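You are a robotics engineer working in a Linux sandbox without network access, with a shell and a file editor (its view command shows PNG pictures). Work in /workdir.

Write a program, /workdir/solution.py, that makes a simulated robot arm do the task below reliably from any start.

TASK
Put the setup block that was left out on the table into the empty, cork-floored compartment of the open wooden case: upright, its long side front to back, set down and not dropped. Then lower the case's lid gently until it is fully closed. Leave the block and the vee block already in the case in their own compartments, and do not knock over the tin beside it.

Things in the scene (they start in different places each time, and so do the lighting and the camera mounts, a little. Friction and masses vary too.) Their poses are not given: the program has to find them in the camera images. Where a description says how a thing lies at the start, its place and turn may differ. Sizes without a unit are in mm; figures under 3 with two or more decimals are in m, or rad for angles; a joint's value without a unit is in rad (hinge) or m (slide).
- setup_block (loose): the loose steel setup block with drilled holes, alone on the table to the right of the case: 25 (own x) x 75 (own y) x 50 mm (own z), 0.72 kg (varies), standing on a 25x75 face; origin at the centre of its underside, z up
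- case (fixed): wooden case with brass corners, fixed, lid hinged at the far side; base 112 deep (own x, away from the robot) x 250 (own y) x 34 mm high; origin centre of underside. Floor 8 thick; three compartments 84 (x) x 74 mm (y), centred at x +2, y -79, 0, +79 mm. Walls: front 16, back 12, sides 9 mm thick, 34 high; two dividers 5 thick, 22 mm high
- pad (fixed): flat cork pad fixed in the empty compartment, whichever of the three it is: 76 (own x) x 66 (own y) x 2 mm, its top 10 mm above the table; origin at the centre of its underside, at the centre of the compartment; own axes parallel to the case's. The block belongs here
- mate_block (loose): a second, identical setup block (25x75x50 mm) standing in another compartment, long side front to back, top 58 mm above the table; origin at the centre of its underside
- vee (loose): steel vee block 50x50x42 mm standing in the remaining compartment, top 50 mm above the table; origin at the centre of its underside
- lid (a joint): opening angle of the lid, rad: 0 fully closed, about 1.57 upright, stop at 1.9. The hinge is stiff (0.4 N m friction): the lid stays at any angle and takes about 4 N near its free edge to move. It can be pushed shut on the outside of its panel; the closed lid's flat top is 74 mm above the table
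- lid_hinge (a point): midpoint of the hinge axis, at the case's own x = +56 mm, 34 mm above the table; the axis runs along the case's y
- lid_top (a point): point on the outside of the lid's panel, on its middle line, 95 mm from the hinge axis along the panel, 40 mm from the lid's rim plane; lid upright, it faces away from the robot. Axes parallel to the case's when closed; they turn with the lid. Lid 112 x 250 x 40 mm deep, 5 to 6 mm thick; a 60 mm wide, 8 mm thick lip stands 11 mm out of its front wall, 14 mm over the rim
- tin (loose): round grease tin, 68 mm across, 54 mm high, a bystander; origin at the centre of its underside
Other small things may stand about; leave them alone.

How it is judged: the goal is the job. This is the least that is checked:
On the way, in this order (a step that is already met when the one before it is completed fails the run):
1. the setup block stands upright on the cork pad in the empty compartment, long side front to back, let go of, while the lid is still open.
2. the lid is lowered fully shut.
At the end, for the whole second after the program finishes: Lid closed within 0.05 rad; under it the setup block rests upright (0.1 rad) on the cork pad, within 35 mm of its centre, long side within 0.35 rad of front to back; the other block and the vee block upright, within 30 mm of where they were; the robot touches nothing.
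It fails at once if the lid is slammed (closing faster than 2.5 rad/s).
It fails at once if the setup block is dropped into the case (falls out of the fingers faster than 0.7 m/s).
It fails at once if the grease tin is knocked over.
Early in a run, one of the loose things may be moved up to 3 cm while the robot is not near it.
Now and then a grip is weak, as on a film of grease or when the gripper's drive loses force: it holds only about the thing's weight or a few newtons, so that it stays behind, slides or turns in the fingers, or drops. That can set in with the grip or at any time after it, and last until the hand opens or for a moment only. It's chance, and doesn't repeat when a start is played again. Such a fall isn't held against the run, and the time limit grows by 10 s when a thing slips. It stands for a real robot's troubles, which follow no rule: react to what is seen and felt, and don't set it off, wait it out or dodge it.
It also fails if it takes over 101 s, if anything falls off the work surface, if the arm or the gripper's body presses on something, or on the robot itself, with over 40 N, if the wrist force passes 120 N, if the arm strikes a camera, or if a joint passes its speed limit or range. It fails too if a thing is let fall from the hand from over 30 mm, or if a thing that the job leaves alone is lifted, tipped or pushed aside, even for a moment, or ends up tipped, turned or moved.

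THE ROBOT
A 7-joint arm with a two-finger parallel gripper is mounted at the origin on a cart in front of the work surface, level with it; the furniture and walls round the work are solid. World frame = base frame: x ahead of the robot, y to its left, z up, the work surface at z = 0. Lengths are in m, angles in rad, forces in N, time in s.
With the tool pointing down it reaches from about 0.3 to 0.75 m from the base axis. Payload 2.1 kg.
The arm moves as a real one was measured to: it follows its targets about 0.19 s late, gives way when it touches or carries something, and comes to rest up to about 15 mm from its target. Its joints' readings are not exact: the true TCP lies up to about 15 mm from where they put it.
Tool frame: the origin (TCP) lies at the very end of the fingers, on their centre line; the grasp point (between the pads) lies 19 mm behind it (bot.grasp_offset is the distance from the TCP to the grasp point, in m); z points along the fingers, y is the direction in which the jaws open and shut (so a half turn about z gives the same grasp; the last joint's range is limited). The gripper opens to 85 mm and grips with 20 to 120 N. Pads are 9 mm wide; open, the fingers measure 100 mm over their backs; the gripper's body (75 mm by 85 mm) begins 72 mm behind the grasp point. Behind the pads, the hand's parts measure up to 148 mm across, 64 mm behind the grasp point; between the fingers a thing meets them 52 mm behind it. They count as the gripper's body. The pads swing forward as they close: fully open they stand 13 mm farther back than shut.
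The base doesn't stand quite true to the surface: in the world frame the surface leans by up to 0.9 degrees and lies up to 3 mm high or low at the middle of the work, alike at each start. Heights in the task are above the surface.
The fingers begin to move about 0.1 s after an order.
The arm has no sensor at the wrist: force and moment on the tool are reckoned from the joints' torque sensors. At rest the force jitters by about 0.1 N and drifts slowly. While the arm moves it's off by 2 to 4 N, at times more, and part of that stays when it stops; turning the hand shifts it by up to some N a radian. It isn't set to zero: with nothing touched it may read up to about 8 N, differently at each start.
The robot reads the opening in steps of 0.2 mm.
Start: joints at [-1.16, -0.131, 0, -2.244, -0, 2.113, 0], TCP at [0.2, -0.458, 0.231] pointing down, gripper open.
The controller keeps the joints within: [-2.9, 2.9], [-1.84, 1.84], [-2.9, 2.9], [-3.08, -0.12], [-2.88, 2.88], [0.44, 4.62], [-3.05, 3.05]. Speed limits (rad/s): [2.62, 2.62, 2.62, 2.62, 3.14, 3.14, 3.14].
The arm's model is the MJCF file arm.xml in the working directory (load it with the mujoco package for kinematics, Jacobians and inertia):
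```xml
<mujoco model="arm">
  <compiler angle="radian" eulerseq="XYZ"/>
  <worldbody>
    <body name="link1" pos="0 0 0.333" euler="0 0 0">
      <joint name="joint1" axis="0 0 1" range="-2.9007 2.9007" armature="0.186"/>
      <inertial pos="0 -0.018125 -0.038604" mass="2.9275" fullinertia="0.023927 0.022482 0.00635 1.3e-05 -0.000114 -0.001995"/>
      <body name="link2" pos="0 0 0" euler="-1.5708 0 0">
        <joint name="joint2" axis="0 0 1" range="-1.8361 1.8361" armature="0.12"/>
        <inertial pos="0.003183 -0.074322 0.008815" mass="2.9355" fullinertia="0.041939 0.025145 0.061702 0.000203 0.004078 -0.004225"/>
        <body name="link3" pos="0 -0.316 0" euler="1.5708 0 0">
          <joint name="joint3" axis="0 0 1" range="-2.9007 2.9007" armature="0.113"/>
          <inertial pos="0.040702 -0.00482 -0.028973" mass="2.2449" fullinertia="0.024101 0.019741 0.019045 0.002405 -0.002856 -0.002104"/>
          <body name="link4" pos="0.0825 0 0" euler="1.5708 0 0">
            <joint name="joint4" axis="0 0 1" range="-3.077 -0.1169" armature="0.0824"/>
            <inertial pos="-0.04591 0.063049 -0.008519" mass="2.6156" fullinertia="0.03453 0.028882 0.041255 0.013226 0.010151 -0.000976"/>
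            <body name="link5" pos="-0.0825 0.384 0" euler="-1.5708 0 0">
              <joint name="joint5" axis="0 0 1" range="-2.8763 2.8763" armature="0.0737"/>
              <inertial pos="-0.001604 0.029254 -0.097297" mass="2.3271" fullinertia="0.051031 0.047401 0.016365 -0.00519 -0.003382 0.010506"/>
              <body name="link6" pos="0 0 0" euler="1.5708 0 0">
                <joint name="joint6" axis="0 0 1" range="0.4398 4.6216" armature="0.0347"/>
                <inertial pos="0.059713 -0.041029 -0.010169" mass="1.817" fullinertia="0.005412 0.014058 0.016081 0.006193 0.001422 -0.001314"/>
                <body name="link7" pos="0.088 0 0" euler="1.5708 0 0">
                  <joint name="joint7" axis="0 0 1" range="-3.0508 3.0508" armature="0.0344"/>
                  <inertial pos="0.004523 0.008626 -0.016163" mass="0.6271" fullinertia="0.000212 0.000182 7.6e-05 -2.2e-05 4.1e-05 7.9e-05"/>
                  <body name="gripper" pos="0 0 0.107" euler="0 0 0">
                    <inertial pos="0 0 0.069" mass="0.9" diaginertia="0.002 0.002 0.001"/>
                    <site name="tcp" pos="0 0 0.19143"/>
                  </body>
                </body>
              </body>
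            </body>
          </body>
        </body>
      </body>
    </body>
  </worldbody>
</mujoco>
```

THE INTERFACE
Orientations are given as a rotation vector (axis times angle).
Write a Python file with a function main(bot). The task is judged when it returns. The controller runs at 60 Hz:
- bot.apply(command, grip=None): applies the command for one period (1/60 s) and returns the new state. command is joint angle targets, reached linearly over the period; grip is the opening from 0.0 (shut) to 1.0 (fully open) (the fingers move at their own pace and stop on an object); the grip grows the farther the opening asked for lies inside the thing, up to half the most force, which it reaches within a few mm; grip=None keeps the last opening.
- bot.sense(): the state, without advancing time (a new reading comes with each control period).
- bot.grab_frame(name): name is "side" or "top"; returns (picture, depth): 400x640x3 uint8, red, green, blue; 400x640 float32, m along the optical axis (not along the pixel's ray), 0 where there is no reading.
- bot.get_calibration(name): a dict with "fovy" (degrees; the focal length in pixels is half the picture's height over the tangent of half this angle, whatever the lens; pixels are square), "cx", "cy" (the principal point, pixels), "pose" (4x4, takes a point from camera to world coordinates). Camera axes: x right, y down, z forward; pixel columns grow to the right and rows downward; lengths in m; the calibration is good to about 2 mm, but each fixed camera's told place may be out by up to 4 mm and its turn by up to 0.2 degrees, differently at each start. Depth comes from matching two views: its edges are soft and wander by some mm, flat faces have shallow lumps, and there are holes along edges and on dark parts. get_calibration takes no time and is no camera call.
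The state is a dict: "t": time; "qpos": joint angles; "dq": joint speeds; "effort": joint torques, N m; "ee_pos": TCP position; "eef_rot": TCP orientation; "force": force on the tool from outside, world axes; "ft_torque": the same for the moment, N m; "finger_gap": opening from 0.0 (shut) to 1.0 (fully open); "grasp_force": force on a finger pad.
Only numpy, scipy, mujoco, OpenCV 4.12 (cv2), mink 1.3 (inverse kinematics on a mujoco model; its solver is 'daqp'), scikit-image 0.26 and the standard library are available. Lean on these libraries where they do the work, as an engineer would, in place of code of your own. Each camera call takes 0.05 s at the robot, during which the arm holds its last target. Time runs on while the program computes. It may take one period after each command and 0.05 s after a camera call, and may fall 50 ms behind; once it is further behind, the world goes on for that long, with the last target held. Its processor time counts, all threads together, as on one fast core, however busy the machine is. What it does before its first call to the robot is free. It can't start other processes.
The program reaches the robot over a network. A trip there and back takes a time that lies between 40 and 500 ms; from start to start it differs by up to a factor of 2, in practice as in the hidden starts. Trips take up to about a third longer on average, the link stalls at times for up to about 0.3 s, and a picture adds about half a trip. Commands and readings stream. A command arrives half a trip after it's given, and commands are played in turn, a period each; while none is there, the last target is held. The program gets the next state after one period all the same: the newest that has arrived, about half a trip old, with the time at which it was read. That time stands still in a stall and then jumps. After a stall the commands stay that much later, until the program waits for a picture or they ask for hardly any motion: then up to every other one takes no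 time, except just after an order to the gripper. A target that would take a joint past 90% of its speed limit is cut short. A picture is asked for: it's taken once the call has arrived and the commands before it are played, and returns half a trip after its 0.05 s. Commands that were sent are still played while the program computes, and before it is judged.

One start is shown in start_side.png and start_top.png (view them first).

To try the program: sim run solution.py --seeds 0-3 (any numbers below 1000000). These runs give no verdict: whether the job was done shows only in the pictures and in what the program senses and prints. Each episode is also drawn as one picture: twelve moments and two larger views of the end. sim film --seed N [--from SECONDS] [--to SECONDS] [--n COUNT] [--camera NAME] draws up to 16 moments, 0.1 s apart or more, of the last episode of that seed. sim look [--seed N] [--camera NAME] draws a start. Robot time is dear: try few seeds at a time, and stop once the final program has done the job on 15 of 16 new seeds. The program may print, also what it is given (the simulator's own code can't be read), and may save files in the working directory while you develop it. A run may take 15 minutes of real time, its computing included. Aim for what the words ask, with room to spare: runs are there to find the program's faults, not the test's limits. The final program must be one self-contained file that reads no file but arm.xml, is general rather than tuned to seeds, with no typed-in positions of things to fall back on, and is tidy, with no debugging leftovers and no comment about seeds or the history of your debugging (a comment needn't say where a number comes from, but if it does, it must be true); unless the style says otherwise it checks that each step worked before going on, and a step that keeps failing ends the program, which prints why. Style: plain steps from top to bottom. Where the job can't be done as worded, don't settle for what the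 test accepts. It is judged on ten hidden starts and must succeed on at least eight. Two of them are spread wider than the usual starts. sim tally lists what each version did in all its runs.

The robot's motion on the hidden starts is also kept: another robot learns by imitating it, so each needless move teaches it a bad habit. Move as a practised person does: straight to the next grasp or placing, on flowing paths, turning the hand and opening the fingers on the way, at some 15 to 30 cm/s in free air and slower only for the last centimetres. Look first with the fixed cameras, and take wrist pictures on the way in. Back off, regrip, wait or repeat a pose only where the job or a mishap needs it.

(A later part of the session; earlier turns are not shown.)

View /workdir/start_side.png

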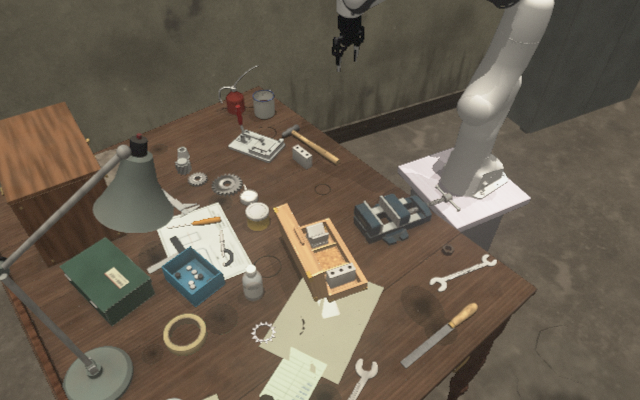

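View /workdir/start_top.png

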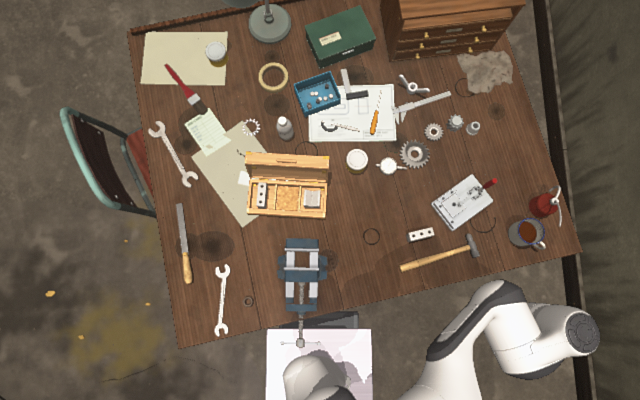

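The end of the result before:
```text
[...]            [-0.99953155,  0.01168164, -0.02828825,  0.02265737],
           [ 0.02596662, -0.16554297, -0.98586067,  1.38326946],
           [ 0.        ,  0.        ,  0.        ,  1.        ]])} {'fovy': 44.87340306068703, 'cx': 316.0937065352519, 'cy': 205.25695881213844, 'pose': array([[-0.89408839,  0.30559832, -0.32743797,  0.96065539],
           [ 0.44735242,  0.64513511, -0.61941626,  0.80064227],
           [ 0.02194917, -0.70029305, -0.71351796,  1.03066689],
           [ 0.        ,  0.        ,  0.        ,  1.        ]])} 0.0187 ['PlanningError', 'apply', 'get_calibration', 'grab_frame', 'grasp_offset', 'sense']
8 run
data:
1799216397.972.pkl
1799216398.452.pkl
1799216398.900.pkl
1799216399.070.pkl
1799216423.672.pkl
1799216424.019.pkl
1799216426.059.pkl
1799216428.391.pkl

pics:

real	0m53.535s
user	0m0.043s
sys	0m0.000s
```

```bash
cd /workdir; cat > viz.py <<'E'
import numpy as np, pickle, glob, cv2
def load(): return [pickle.load(open(f,'rb')) for f in sorted(glob.glob('data/*.pkl'))]
def cloud(depth,cal):
    f=200/np.tan(np.radians(cal['fovy'])/2)
    v,u=np.mgrid[:400,:640]
    P=np.stack([(u-cal['cx'])/f*depth,(v-cal['cy'])/f*depth,depth],-1)
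    P=P@cal['pose'][:3,:3].T+cal['pose'][:3,3]
    P[depth==0]=np.nan
    return P
def hm(z,lo=-0.01,hi=0.16):
    c=cv2.applyColorMap(np.clip((np.nan_to_num(z)-lo)/(hi-lo)*255,0,255).astype('u1'),cv2.COLORMAP_TURBO); c[np.isnan(z)]=0; return c
if __name__=='__main__':
    D=load()
    cv2.imwrite('a.png',np.vstack([np.hstack([cv2.resize(D[i*2+j]['top'][0][0][60:330,150:560,::-1],None,fx=2,fy=2) for j in range(2)]) for i in range(4)]))
    d=D[0]
    rows=[]
    for n,sl in (('top',np.s_[120:280,220:460]),('side',np.s_[130:320,200:440])):
        rgb,dep=d[n][0];P=cloud(dep,d[n+'_cal'])
        rows.append(np.hstack([cv2.resize(rgb[sl][...,::-1],None,fx=4,fy=4,interpolation=cv2.INTER_CUBIC),cv2.resize(hm(P[...,2])[sl],None,fx=4,fy=4,interpolation=0)]))
    cv2.imwrite('b.png',np.vstack(rows))
E
python viz.py
```

View /workdir/a.png

View /workdir/b.png

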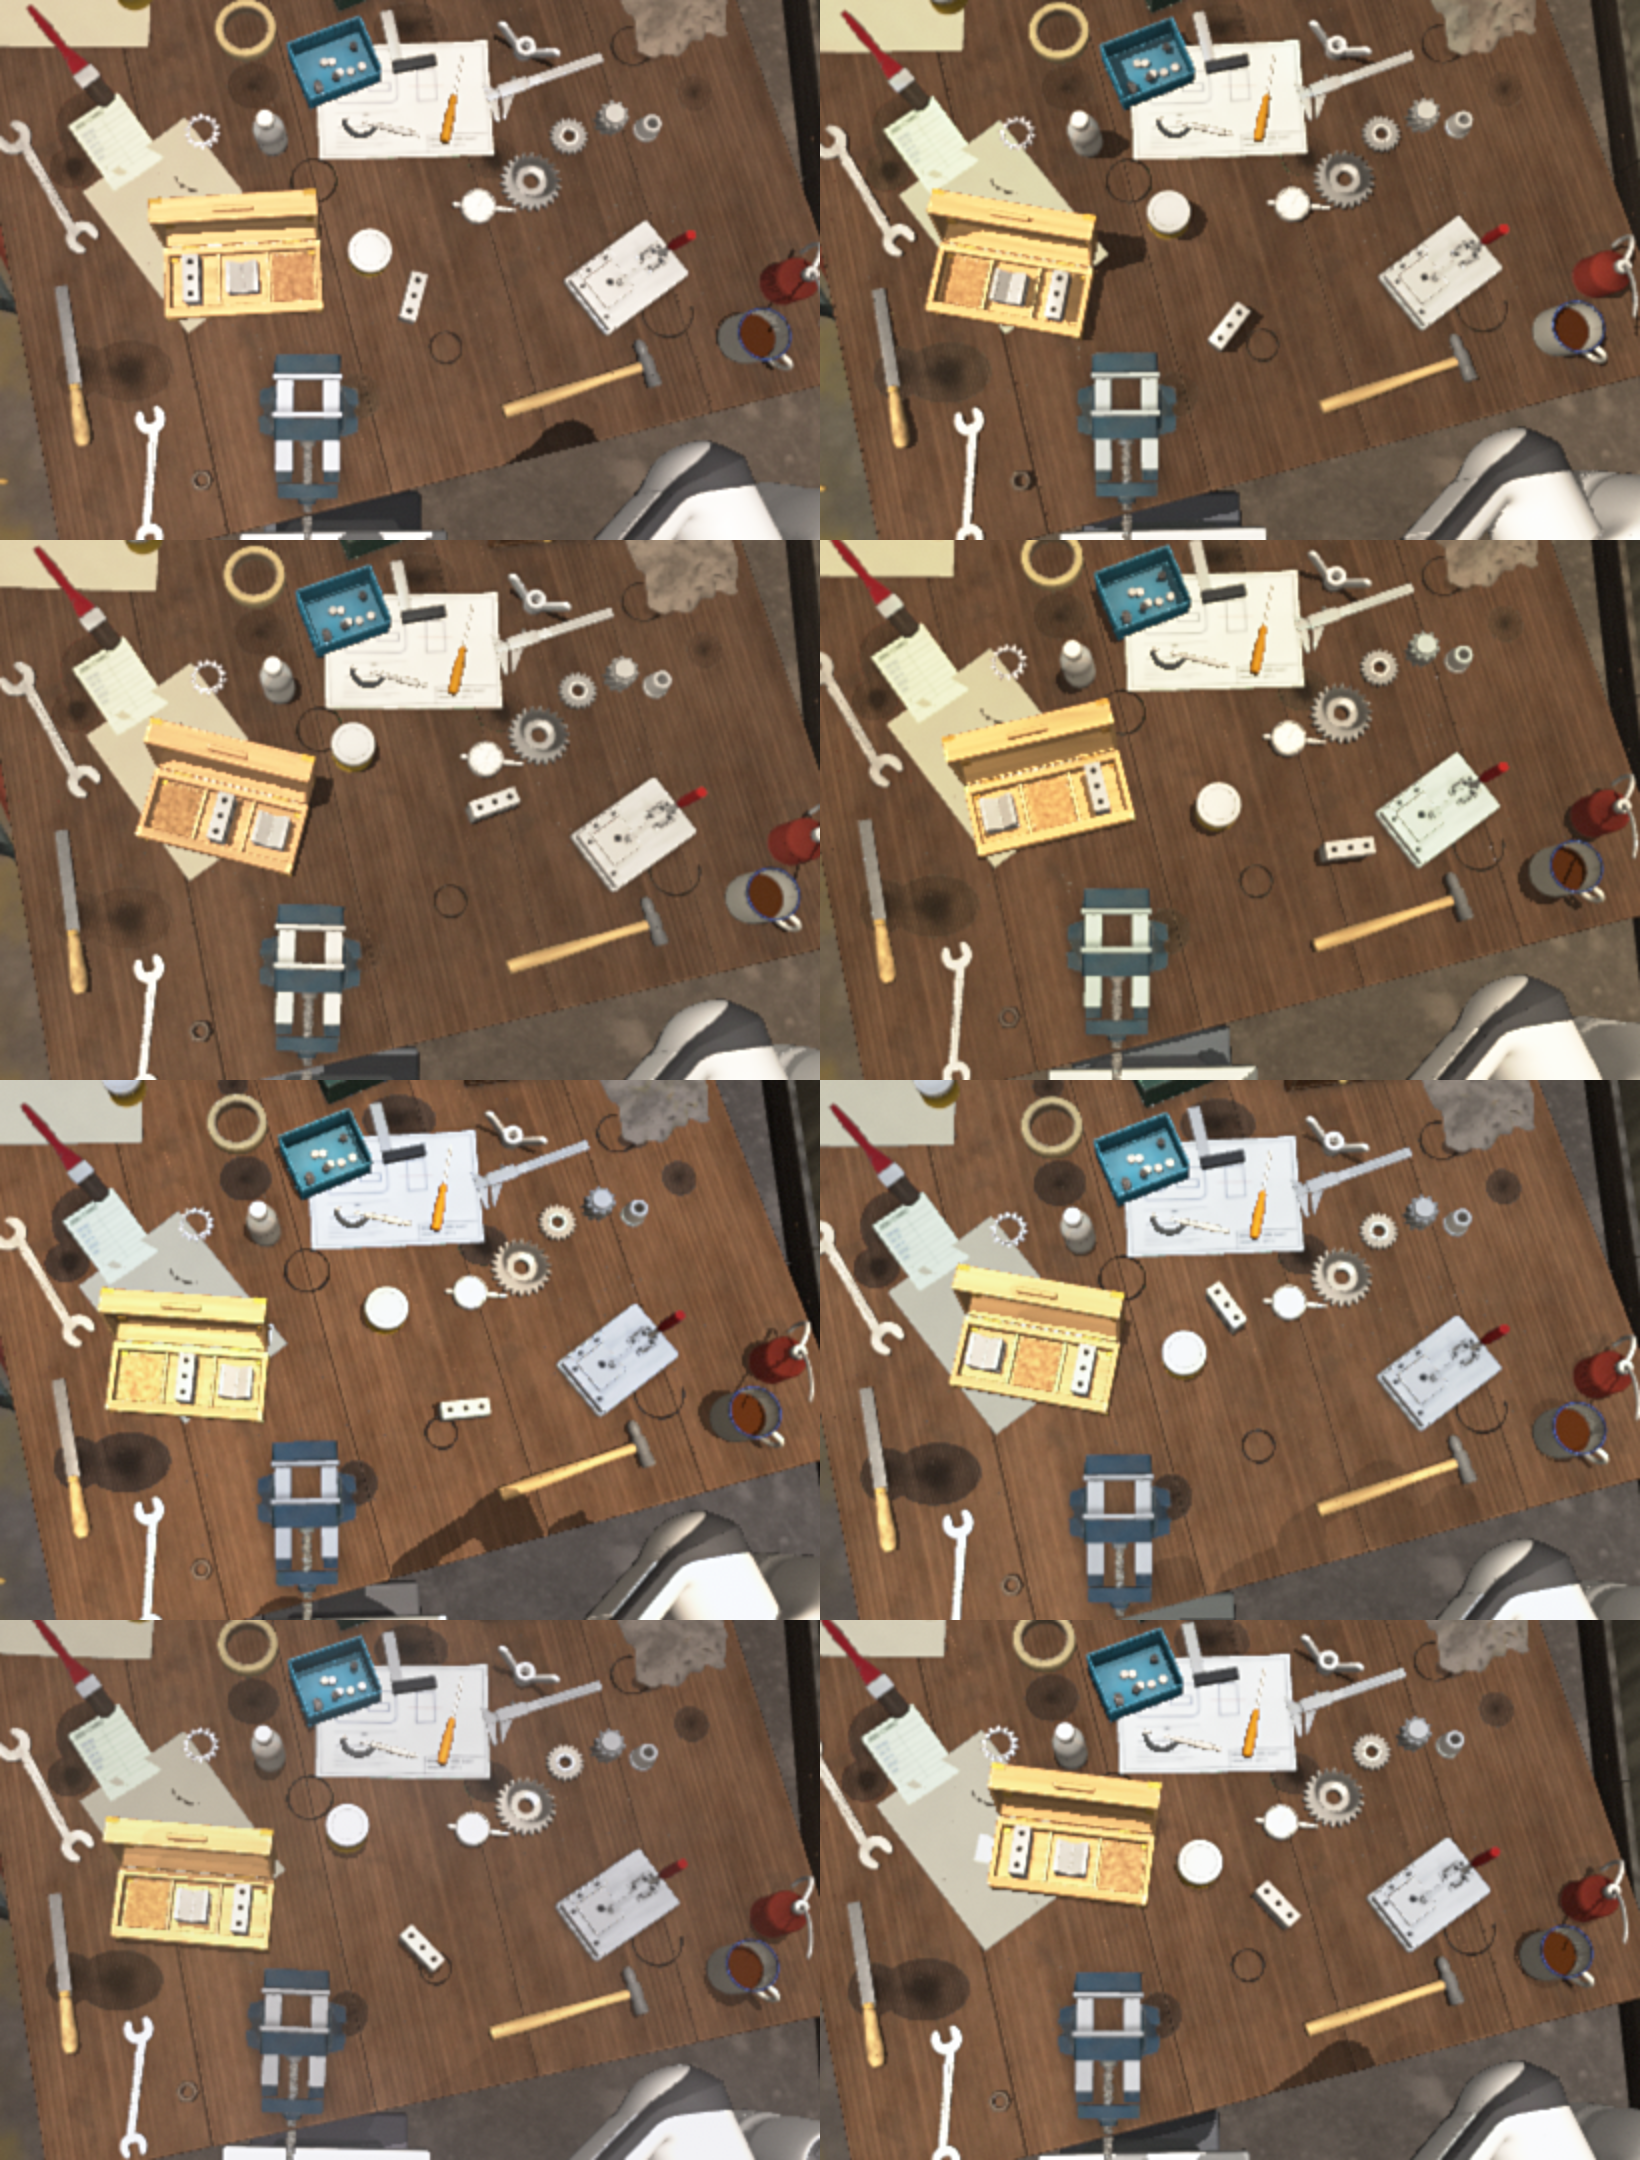

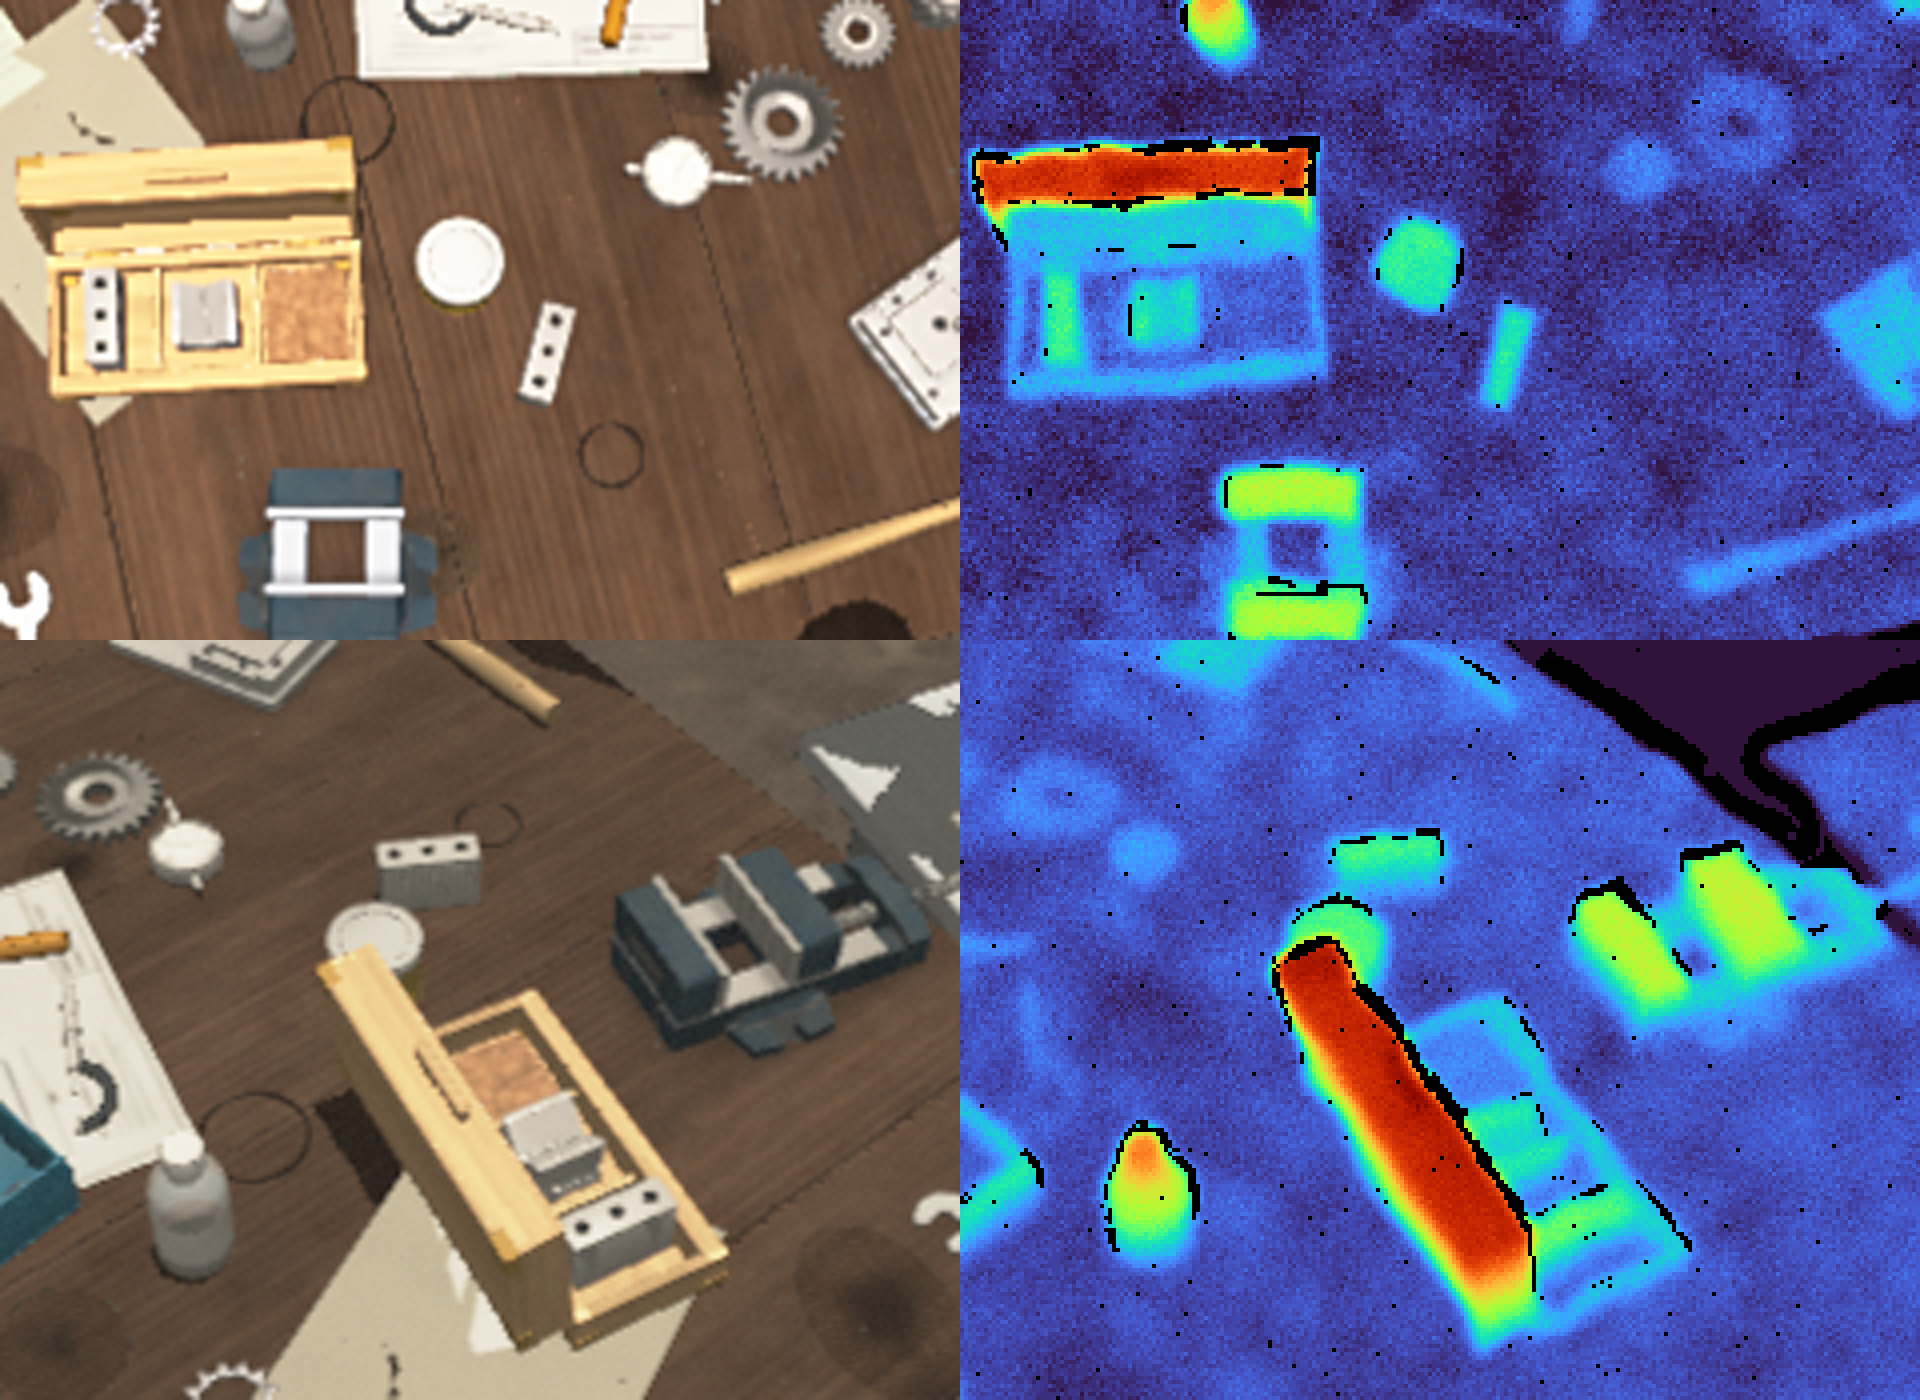

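```bash
cd /workdir; cat > t1.py <<'E'
from viz import *
from scipy import ndimage as ni
for d in load():
  for n in ('top','side'):
    P=cloud(d[n][0][1],d[n+'_cal']);P2=cloud(d[n][1][1],d[n+'_cal'])
    m=(P[...,0]>.25)&(P[...,0]<.75)&(abs(P[...,1])<.4)&(abs(P[...,2])<.02)
    Q=P[m];A=np.c_[Q[:,0]-.5,Q[:,1],np.ones(len(Q))];k=np.ones(len(Q),bool)
    for t in (.01,.007,.006,.006):
        c=np.linalg.lstsq(A[k],Q[k,2],rcond=None)[0];r=Q[:,2]-A@c;k=abs(r)<t
    h=P[...,2]-(c[0]*(P[...,0]-.5)+c[1]*P[...,1]+c[2])
    dd=(P-P2)[...,2][m]
    s=f'{n} plane {np.round(c*1000,1)} sd {r[k].std()*1000:.1f} temporal {np.nanstd(dd[abs(dd)<.02])*1000/1.41:.1f} sm {np.std(cv2.blur(np.nan_to_num((P-P2)[...,2]).clip(-.01,.01),(9,9))[m])*1000/1.41:.2f}'
    if n=='top':
        lab,N=ni.label((h>.12)&(h<.17)&(P[...,0]>.3)&(P[...,0]<.8)&(abs(P[...,1])<.4))
        for i in range(1,N+1):
            q=P[lab==i]
            if len(q)>15: s+=f'\n    {len(q)} {np.round(q.mean(0),3)} h {np.median(h[lab==i]):.3f} {np.round(cv2.minAreaRect(q[:,:2].astype("f4")*1000)[1])}'
    print(s)
E
python t1.py; python -c "
import mink,inspect;print(inspect.signature(mink.solve_ik));print(inspect.signature(mink.FrameTask))"
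```

```text
top plane [-8.8 -2.8 -0.6] sd 2.9 temporal 3.4 sm 1.22
    826 [0.634 0.158 0.137] h 0.140 [ 42. 244.]
side plane [-9.  -5.6  5.4] sd 2.7 temporal 2.6 sm 1.22
top plane [-8.2  1.5 -4.3] sd 3.0 temporal 3.5 sm 1.18
    738 [0.631 0.22  0.132] h 0.138 [252.  44.]
side plane [-7.8  3.4 -6. ] sd 2.9 temporal 2.9 sm 1.39
top plane [-7.1 -0.9 -0.6] sd 2.9 temporal 3.4 sm 1.27
    872 [0.642 0.169 0.138] h 0.141 [241.  41.]
side plane [-12.1  -0.3  -5.9] sd 2.8 temporal 2.8 sm 1.30
top plane [-9.1  1.8 -3.9] sd 2.9 temporal 3.4 sm 1.26
    827 [0.647 0.182 0.135] h 0.141 [ 40. 248.]
side plane [-9.8 -2.5  4.9] sd 2.8 temporal 2.7 sm 1.32
top plane [-8.6  0.2 -1.8] sd 3.0 temporal 3.4 sm 1.21
    737 [0.622 0.225 0.134] h 0.138 [248.  36.]
side plane [-9.   1.  -0.9] sd 2.8 temporal 2.8 sm 1.27
top plane [-6.9 -0.9 -8.4] sd 3.0 temporal 3.4 sm 1.23
    768 [0.654 0.165 0.129] h 0.140 [243.  35.]
side plane [-8.2 -0.4 -8.3] sd 2.8 temporal 2.9 sm 1.42
top plane [-4.2 -1.8  4.5] sd 3.0 temporal 3.4 sm 1.24
    850 [0.609 0.212 0.142] h 0.140 [250.  40.]
side plane [-7.4 -2.1 -6.6] sd 2.8 temporal 2.8 sm 1.26
top plane [-4.1  0.  -2. ] sd 2.9 temporal 3.4 sm 1.25
    832 [0.69  0.091 0.137] h 0.142 [248.  40.]
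side plane [-6.5 -2.  -9. ] sd 2.7 temporal 2.7 sm 1.27
(configuration: mink.configuration.Configuration, tasks: Sequence[mink.tasks.task.BaseTask], dt: float, solver: str, damping: float = 1e-12, safety_break: bool = False, limits: Optional[Sequence[mink.limits.limit.Limit]] = None, constraints: Optional[Sequence[mink.tasks.task.Task]] = None, **kwargs) -> numpy.ndarray
(frame_name: 'str | int', frame_type: 'str', position_cost: 'npt.ArrayLike', orientation_cost: 'npt.ArrayLike', gain: 'float' = 1.0, lm_damping: 'float' = 0.0)
```

```bash
cd /workdir; cat > vis.py <<'E'
import itertools
import cv2
import numpy as np
from scipy import ndimage, optimize
from scipy.spatial.transform import Rotation

BLOCK = np.array([0.025, 0.075, 0.050])
def rot(axis, a): return Rotation.from_euler(axis, a).as_matrix()

class View:
    def __init__(s, frame, cal, plane=None):
        s.rgb, depth = frame
        s.R, s.eye = cal['pose'][:3,:3], cal['pose'][:3,3]
        s.f = 200/np.tan(np.radians(cal['fovy'])/2); s.c=np.array([cal['cx'],cal['cy']])
        v,u=np.mgrid[:400,:640].astype('f4')
        s.rays=np.dstack([(u-s.c[0])/s.f,(v-s.c[1])/s.f,np.ones_like(u)])@s.R.T
        s.pts=s.eye+s.rays*np.where(depth>0,depth,np.nan)[...,None]
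        P=s.pts[::3,::3].reshape(-1,3)
        P=P[(abs(P[:,0]-.52)<.25)&(abs(P[:,1])<.42)&(abs(P[:,2])<.025)]
        A=np.c_[P[:,:2],np.ones(len(P))];k=np.ones(len(P),bool)
        for t in (.01,.007,.006,.006):
            s.plane=np.linalg.lstsq(A[k],P[k,2],rcond=None)[0];k=abs(P[:,2]-A@s.plane)<t
        s.h=s.pts[...,2]-s.pts[...,:2]@s.plane[:2]-s.plane[2]
        n=np.r_[-s.plane[:2],1]
        s.T=Rotation.from_rotvec(np.cross([0,0,1],n)).as_matrix()
        s.img=np.sqrt(s.rgb.astype('f4')/255)
    def on(s,x,y,h=0): return np.array([x,y,s.plane@[x,y,1]])+s.T[:,2]*h
    def project(s,P):
        q=(P-s.eye)@s.R
        return q[...,:2]/q[...,2:]*s.f+s.c

def case_boxes(v,p):
    x,y,yaw,a=p
    R=v.T@rot('z',yaw);o=v.on(x,y)
    L=R@rot('y',a);h=o+R@[.056,0,.034]
    return [(o+R@[0,0,.017],R,np.array([.056,.125,.017])),(h+L@[-.056,0,.02],L,np.array([.056,.125,.02]))]
def block_boxes(v,p):
    return [(v.on(p[0],p[1],.025),v.T@rot('z',p[2]),BLOCK/2)]
def hidden(P,eye,boxes):
    out=np.zeros(len(P),bool)
    for c,R,h in boxes:
        a=(P-c)@R;d=(eye-P)@R;hh=h-3e-4
        t1=(-hh-a)/d;t2=(hh-a)/d
        lo=np.minimum(t1,t2).max(1);hi=np.maximum(t1,t2).min(1)
        out|=(lo<hi)&(hi>0)
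    return out
def edge_pts(h,step=.005):
    P=[];D=[]
    for ax in range(3):
        n=max(2,int((2*h[ax]-.006)/step))
        for s in itertools.product((-1,1),repeat=2):
            p=np.zeros((n,3));p[:,ax]=np.linspace(-1,1,n)*(h[ax]-.004)
            o=[i for i in range(3) if i!=ax];p[:,o]=h[o]*s
            P.append(p);D.append(np.tile(np.eye(3)[ax],(n,1)))
    return np.vstack(P),np.vstack(D)
def fit_edges(v,model,p0,scale,others=(),radii=(2.5,1.5,1.0)):
    p=np.array(p0,float);B=model(p)
    loc=[edge_pts(b[2]) for b in B]
    def world(p): return np.vstack([c+l[0]@R.T for (c,R,_),l in zip(model(p),loc)])
    D=np.vstack([l[1]@b[1].T for b,l in zip(B,loc)])
    P=world(p);keep=~hidden(P,v.eye,B+list(others))
    t=v.project(P+1e-3*D)-v.project(P);ln=np.linalg.norm(t,axis=1)
    keep&=ln>.5*np.median(ln)
    N=(t[:,::-1]*[1,-1]/ln[:,None])[keep]
    for r in radii:
        uv=v.project(world(p)[keep]);s=np.arange(-r,r+.01,.125)
        def samp(o):
            g=(uv[:,None]+(s+o)[None,:,None]*N[:,None]).astype('f4')
            return cv2.remap(v.img,g,None,cv2.INTER_CUBIC)
        G=np.linalg.norm(samp(.5)-samp(-.5),axis=2)
        k=(G*np.exp(-.3*(s/r)**2)).argmax(1);k=G.argmax(1);g=G[np.arange(len(k)),k]
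        w=np.minimum(g,.15)/.15*((k>0)&(k<len(s)-1))
        J=np.stack([((v.project(world(p+e*.01)[keep])-uv)*N).sum(1)/.01 for e in np.diag(scale)],1)
        z=np.zeros(len(p));z0=(p-p0)/scale
        for _ in range(6):
            e=s[k]-J@z;W=w/(1+(e/.4)**2)
            z=np.linalg.solve(J.T@(J*W[:,None])+.1*np.eye(len(p)),J.T@(W*s[k])-.1*z0)
        p=p+z*scale
    return p,W.mean(),v.project(world(p)[keep])
def find_case(v):
    P=v.pts
    lab,N=ndimage.label((v.h>.115)&(v.h<.17)&(P[...,0]>.3)&(P[...,0]<.85)&(abs(P[...,1])<.5))
    i=np.bincount(lab.ravel())[1:].argmax()+1
    q=P[lab==i,:2];c=q.mean(0);d=np.linalg.svd(q-c,full_matrices=False)[2][0];d*=np.sign(d[1])
    yaw=np.arctan2(-d[0],d[1]);R=rot('z',yaw)[:2,:2]
    a=(q-c)@R;c=c+R@np.percentile(a,[3,97],axis=0).mean(0)
    L=(P[...,:2]-c)@R
    m=(abs(L[...,1])<.11)&(L[...,0]>-.2)&(L[...,0]<-.04)&(v.h>.02)&(v.h<.045)
    col=v.rgb.astype(int);m&=(col[...,0]>col[...,2]+25)
    front=np.percentile(L[m,0],2)
    top=-front-.112
    ang=np.arctan2(.112,.02)+np.arcsin((top-.02*0)/.1138)-np.arctan2(.112,.02)+np.pi/2-np.arctan2(.02,.112)
    o=c+R@[front+.056,0]
    return np.r_[o,yaw,ang]
def ortho(v,img,h,x0=.2,y0=-.6,res=.0025,n=(240,320)):
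    X,Y=np.meshgrid(x0+res*np.arange(n[0]),y0+res*np.arange(n[1]),indexing='ij')
    uv=v.project(np.dstack([X,Y,v.plane[0]*X+v.plane[1]*Y+v.plane[2]+h])).astype('f4')
    return X,Y,cv2.remap(img,uv,None,cv2.INTER_LINEAR)
def find_block(v):
    h=np.nan_to_num(v.h,nan=.025).astype('f4')
    X,Y,H=ortho(v,np.exp(-((h-.05)/.015)**2),.05)
    g=np.arange(-22,23)*.0025;a,b=np.meshgrid(g,g,indexing='ij');res=[]
    for yaw in np.arange(0,np.pi,np.pi/18):
        x=abs(a*np.cos(yaw)+b*np.sin(yaw))-.0125;y=abs(-a*np.sin(yaw)+b*np.cos(yaw))-.0375
        d=np.maximum(x,y);k=(d<-.002)/np.sum(d<-.002);r=(d>.003)&(d<.014)
        S=cv2.filter2D(H,-1,(k-r/r.sum()).astype('f4'));S[Y>0.02]=0;i=np.unravel_index(S.argmax(),S.shape)
        res.append((S[i],X[i],Y[i],yaw))
    return max(res)
def draw(v,uv,c,half,z=6):
    c=np.round(c).astype(int);x0,y0=max(0,c[0]-half[0]),max(0,c[1]-half[1])
    im=cv2.resize(v.rgb[y0:y0+2*half[1],x0:x0+2*half[0],::-1],None,fx=z,fy=z,interpolation=cv2.INTER_CUBIC)
    for p in uv: cv2.circle(im,tuple(np.round((p-[x0,y0]+.5)*z-.5).astype(int)),1,(255,0,0),-1)
    return im
if __name__=='__main__':
    from viz import load
    import time
    rows=[]
    for d in load():
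      for j in range(2):
        t=time.process_time()
        v=View(d['top'][j],d['top_cal']);w=View(d['side'][j],d['side_cal'])
        p0=find_case(v);p,q,uv=fit_edges(v,lambda p:case_boxes(v,p),p0,np.array([.005,.005,.03,.08]))
        b0=find_block(v);b,qb,ub=fit_edges(v,lambda p:block_boxes(v,p),b0[1:],np.array([.005,.005,.1]))
        ps,qs,us=fit_edges(w,lambda p:case_boxes(w,p),p,np.array([.01,.01,.01,.03]),radii=(6,4,2.5,1.5,1))
        bs,qq,u2=fit_edges(w,lambda p:block_boxes(w,p),b+np.r_[(ps-p)[:2],0],np.array([.005,.005,.1]),case_boxes(w,ps))
        print(p0.round(4),p.round(4),round(q,2),'side',(ps-p).round(4),round(qs,2),'\n    ',np.round(b0,3),b.round(4),round(qb,2),(bs-b).round(4),round(qq,2),round(time.process_time()-t,2))
      rows.append(np.hstack([draw(v,uv,uv.mean(0),(55,45),5),draw(v,ub,ub.mean(0),(25,45),5),draw(w,us,us.mean(0),(65,45),5),draw(w,u2,u2.mean(0),(25,45),5)]))
    cv2.imwrite('a.png',np.vstack(rows[:4]))
E
OMP_NUM_THREADS=1 python vis.py
```

View /workdir/a.png

```text
[0.5429 0.154  0.0282 1.7365] [0.5452 0.1506 0.0459 1.6833] 0.5 side [ 0.0011  0.0054 -0.0074  0.0141] 0.59 
     [ 0.741  0.508 -0.118  1.222] [ 0.5105 -0.1193  1.2797] 0.74 [0.0017 0.0082 0.0118] 0.52 5.74
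[0.5445 0.1541 0.0212 1.729 ] [0.5467 0.1506 0.0482 1.6689] 0.53 side [-0.0004  0.0055 -0.0102  0.0285] 0.59 
     [ 0.74   0.51  -0.12   1.222] [ 0.5104 -0.1191  1.2796] 0.71 [0.0015 0.0079 0.0147] 0.54 2.19
[ 0.5348  0.2337 -0.1965  1.7797] [ 0.5382  0.2344 -0.2076  1.7218] 0.55 side [-0.0011  0.0045  0.001   0.0389] 0.61 
     [ 0.749  0.465 -0.11   0.873] [ 0.4641 -0.1126  0.8821] 0.62 [0.0044 0.0058 0.0267] 0.7 0.49
[ 0.5348  0.2342 -0.2079  1.7821] [ 0.5382  0.2344 -0.2078  1.7232] 0.55 side [-0.0012  0.0043  0.0012  0.0404] 0.62 
     [ 0.708  0.468 -0.112  0.873] [ 0.4643 -0.1127  0.8807] 0.62 [0.0038 0.0054 0.0293] 0.7 0.55
[ 0.5618  0.1911 -0.234   1.6619] [ 0.5607  0.1911 -0.2434  1.6438] 0.53 side [-0.0082  0.0041 -0.0032  0.0282] 0.61 
     [ 0.829  0.588 -0.235  0.349] [ 0.5863 -0.2339  0.3408] 0.49 [-0.0053  0.0034  0.0124] 0.7 0.93
[ 0.5613  0.1925 -0.2426  1.6773] [ 0.5603  0.1913 -0.2439  1.6479] 0.5 side [-0.0078  0.0041 -0.0033  0.0246] 0.61 
     [ 0.819  0.588 -0.232  0.349] [ 0.5865 -0.2341  0.3462] 0.51 [-0.0056  0.0031  0.011 ] 0.7 0.44
[0.5589 0.1617 0.2169 1.7318] [0.5572 0.1596 0.2214 1.6955] 0.52 side [ 0.0055 -0.0015 -0.0006 -0.0043] 0.57 
     [ 0.771  0.475 -0.305  0.175] [ 0.4766 -0.3039  0.1204] 0.56 [ 0.0035  0.0011 -0.0235] 0.65 0.46
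[0.5567 0.1609 0.2243 1.7541] [0.5573 0.1595 0.2217 1.6948] 0.54 side [ 0.0053 -0.0013 -0.0018 -0.0058] 0.58 
     [ 0.743  0.475 -0.302  0.175] [ 0.4765 -0.3038  0.121 ] 0.54 [ 0.0034  0.001  -0.0285] 0.65 0.52
[ 0.5296  0.2317 -0.1013  1.7485] [ 0.5309  0.2352 -0.108   1.7029] 0.57 side [-0.0027  0.0013 -0.0009  0.0484] 0.64 
     [ 0.831  0.462 -0.202  0.175] [ 0.4639 -0.2019  0.08  ] 0.37 [ 0.0028  0.0006 -0.0599] 0.41 0.44
[ 0.5287  0.2296 -0.1046  1.7607] [ 0.5271  0.2355 -0.1082  1.7418] 0.52 side [ 0.0011  0.0011 -0.0014  0.0098] 0.64 
     [ 0.781  0.462 -0.2    0.175] [ 0.4639 -0.2016  0.0756] 0.36 [ 0.0026 -0.     -0.0439] 0.4 0.46
[ 0.5687  0.182  -0.2064  1.6874] [ 0.5697  0.1795 -0.2131  1.656 ] 0.58 side [-0.0015 -0.0036 -0.0008  0.0383] 0.59 
     [ 0.777  0.648 -0.122  2.094] [ 0.6478 -0.1237  2.1364] 0.62 [ 0.0038 -0.0045  0.0218] 0.44 0.46
[ 0.5696  0.1799 -0.2104  1.6894] [ 0.5698  0.1795 -0.214   1.6539] 0.58 side [-0.0018 -0.0037 -0.0002  0.0403] 0.58 
     [ 0.735  0.648 -0.122  2.094] [ 0.6478 -0.1237  2.1376] 0.63 [ 0.0038 -0.0046  0.0327] 0.42 0.87
[ 0.523   0.2197 -0.0719  1.6957] [ 0.5222  0.2185 -0.0587  1.6627] 0.56 side [-0.0035  0.0044 -0.0083  0.0347] 0.65 
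     [ 0.85   0.462 -0.145  2.269] [ 0.4612 -0.1438  2.3339] 0.51 [-0.002   0.0017  0.0199] 0.54 1.29
[ 0.5219  0.2185 -0.0594  1.707 ] [ 0.5222  0.2185 -0.0583  1.6609] 0.56 side [-0.0033  0.0047 -0.009   0.0345] 0.65 
     [ 0.879  0.462 -0.142  2.269] [ 0.4612 -0.1437  2.3317] 0.48 [-0.002   0.0018  0.0175] 0.55 0.49
[ 0.6024  0.105  -0.1314  1.7138] [ 0.6014  0.1082 -0.1371  1.6791] 0.59 side [-0.004  -0.0049 -0.0058  0.0113] 0.54 
     [ 0.747  0.525 -0.215  2.269] [ 0.526  -0.2102  2.2869] 0.6 [-0.0047 -0.0081  0.0129] 0.4 0.45
[ 0.6009  0.1066 -0.1373  1.7287] [ 0.6012  0.1083 -0.1377  1.6799] 0.61 side [-0.0039 -0.005  -0.0053  0.008 ] 0.53 
     [ 0.75   0.525 -0.21   2.443] [ 0.5263 -0.2099  2.2954] 0.59 [-0.0048 -0.0079  0.0045] 0.4 0.53
```

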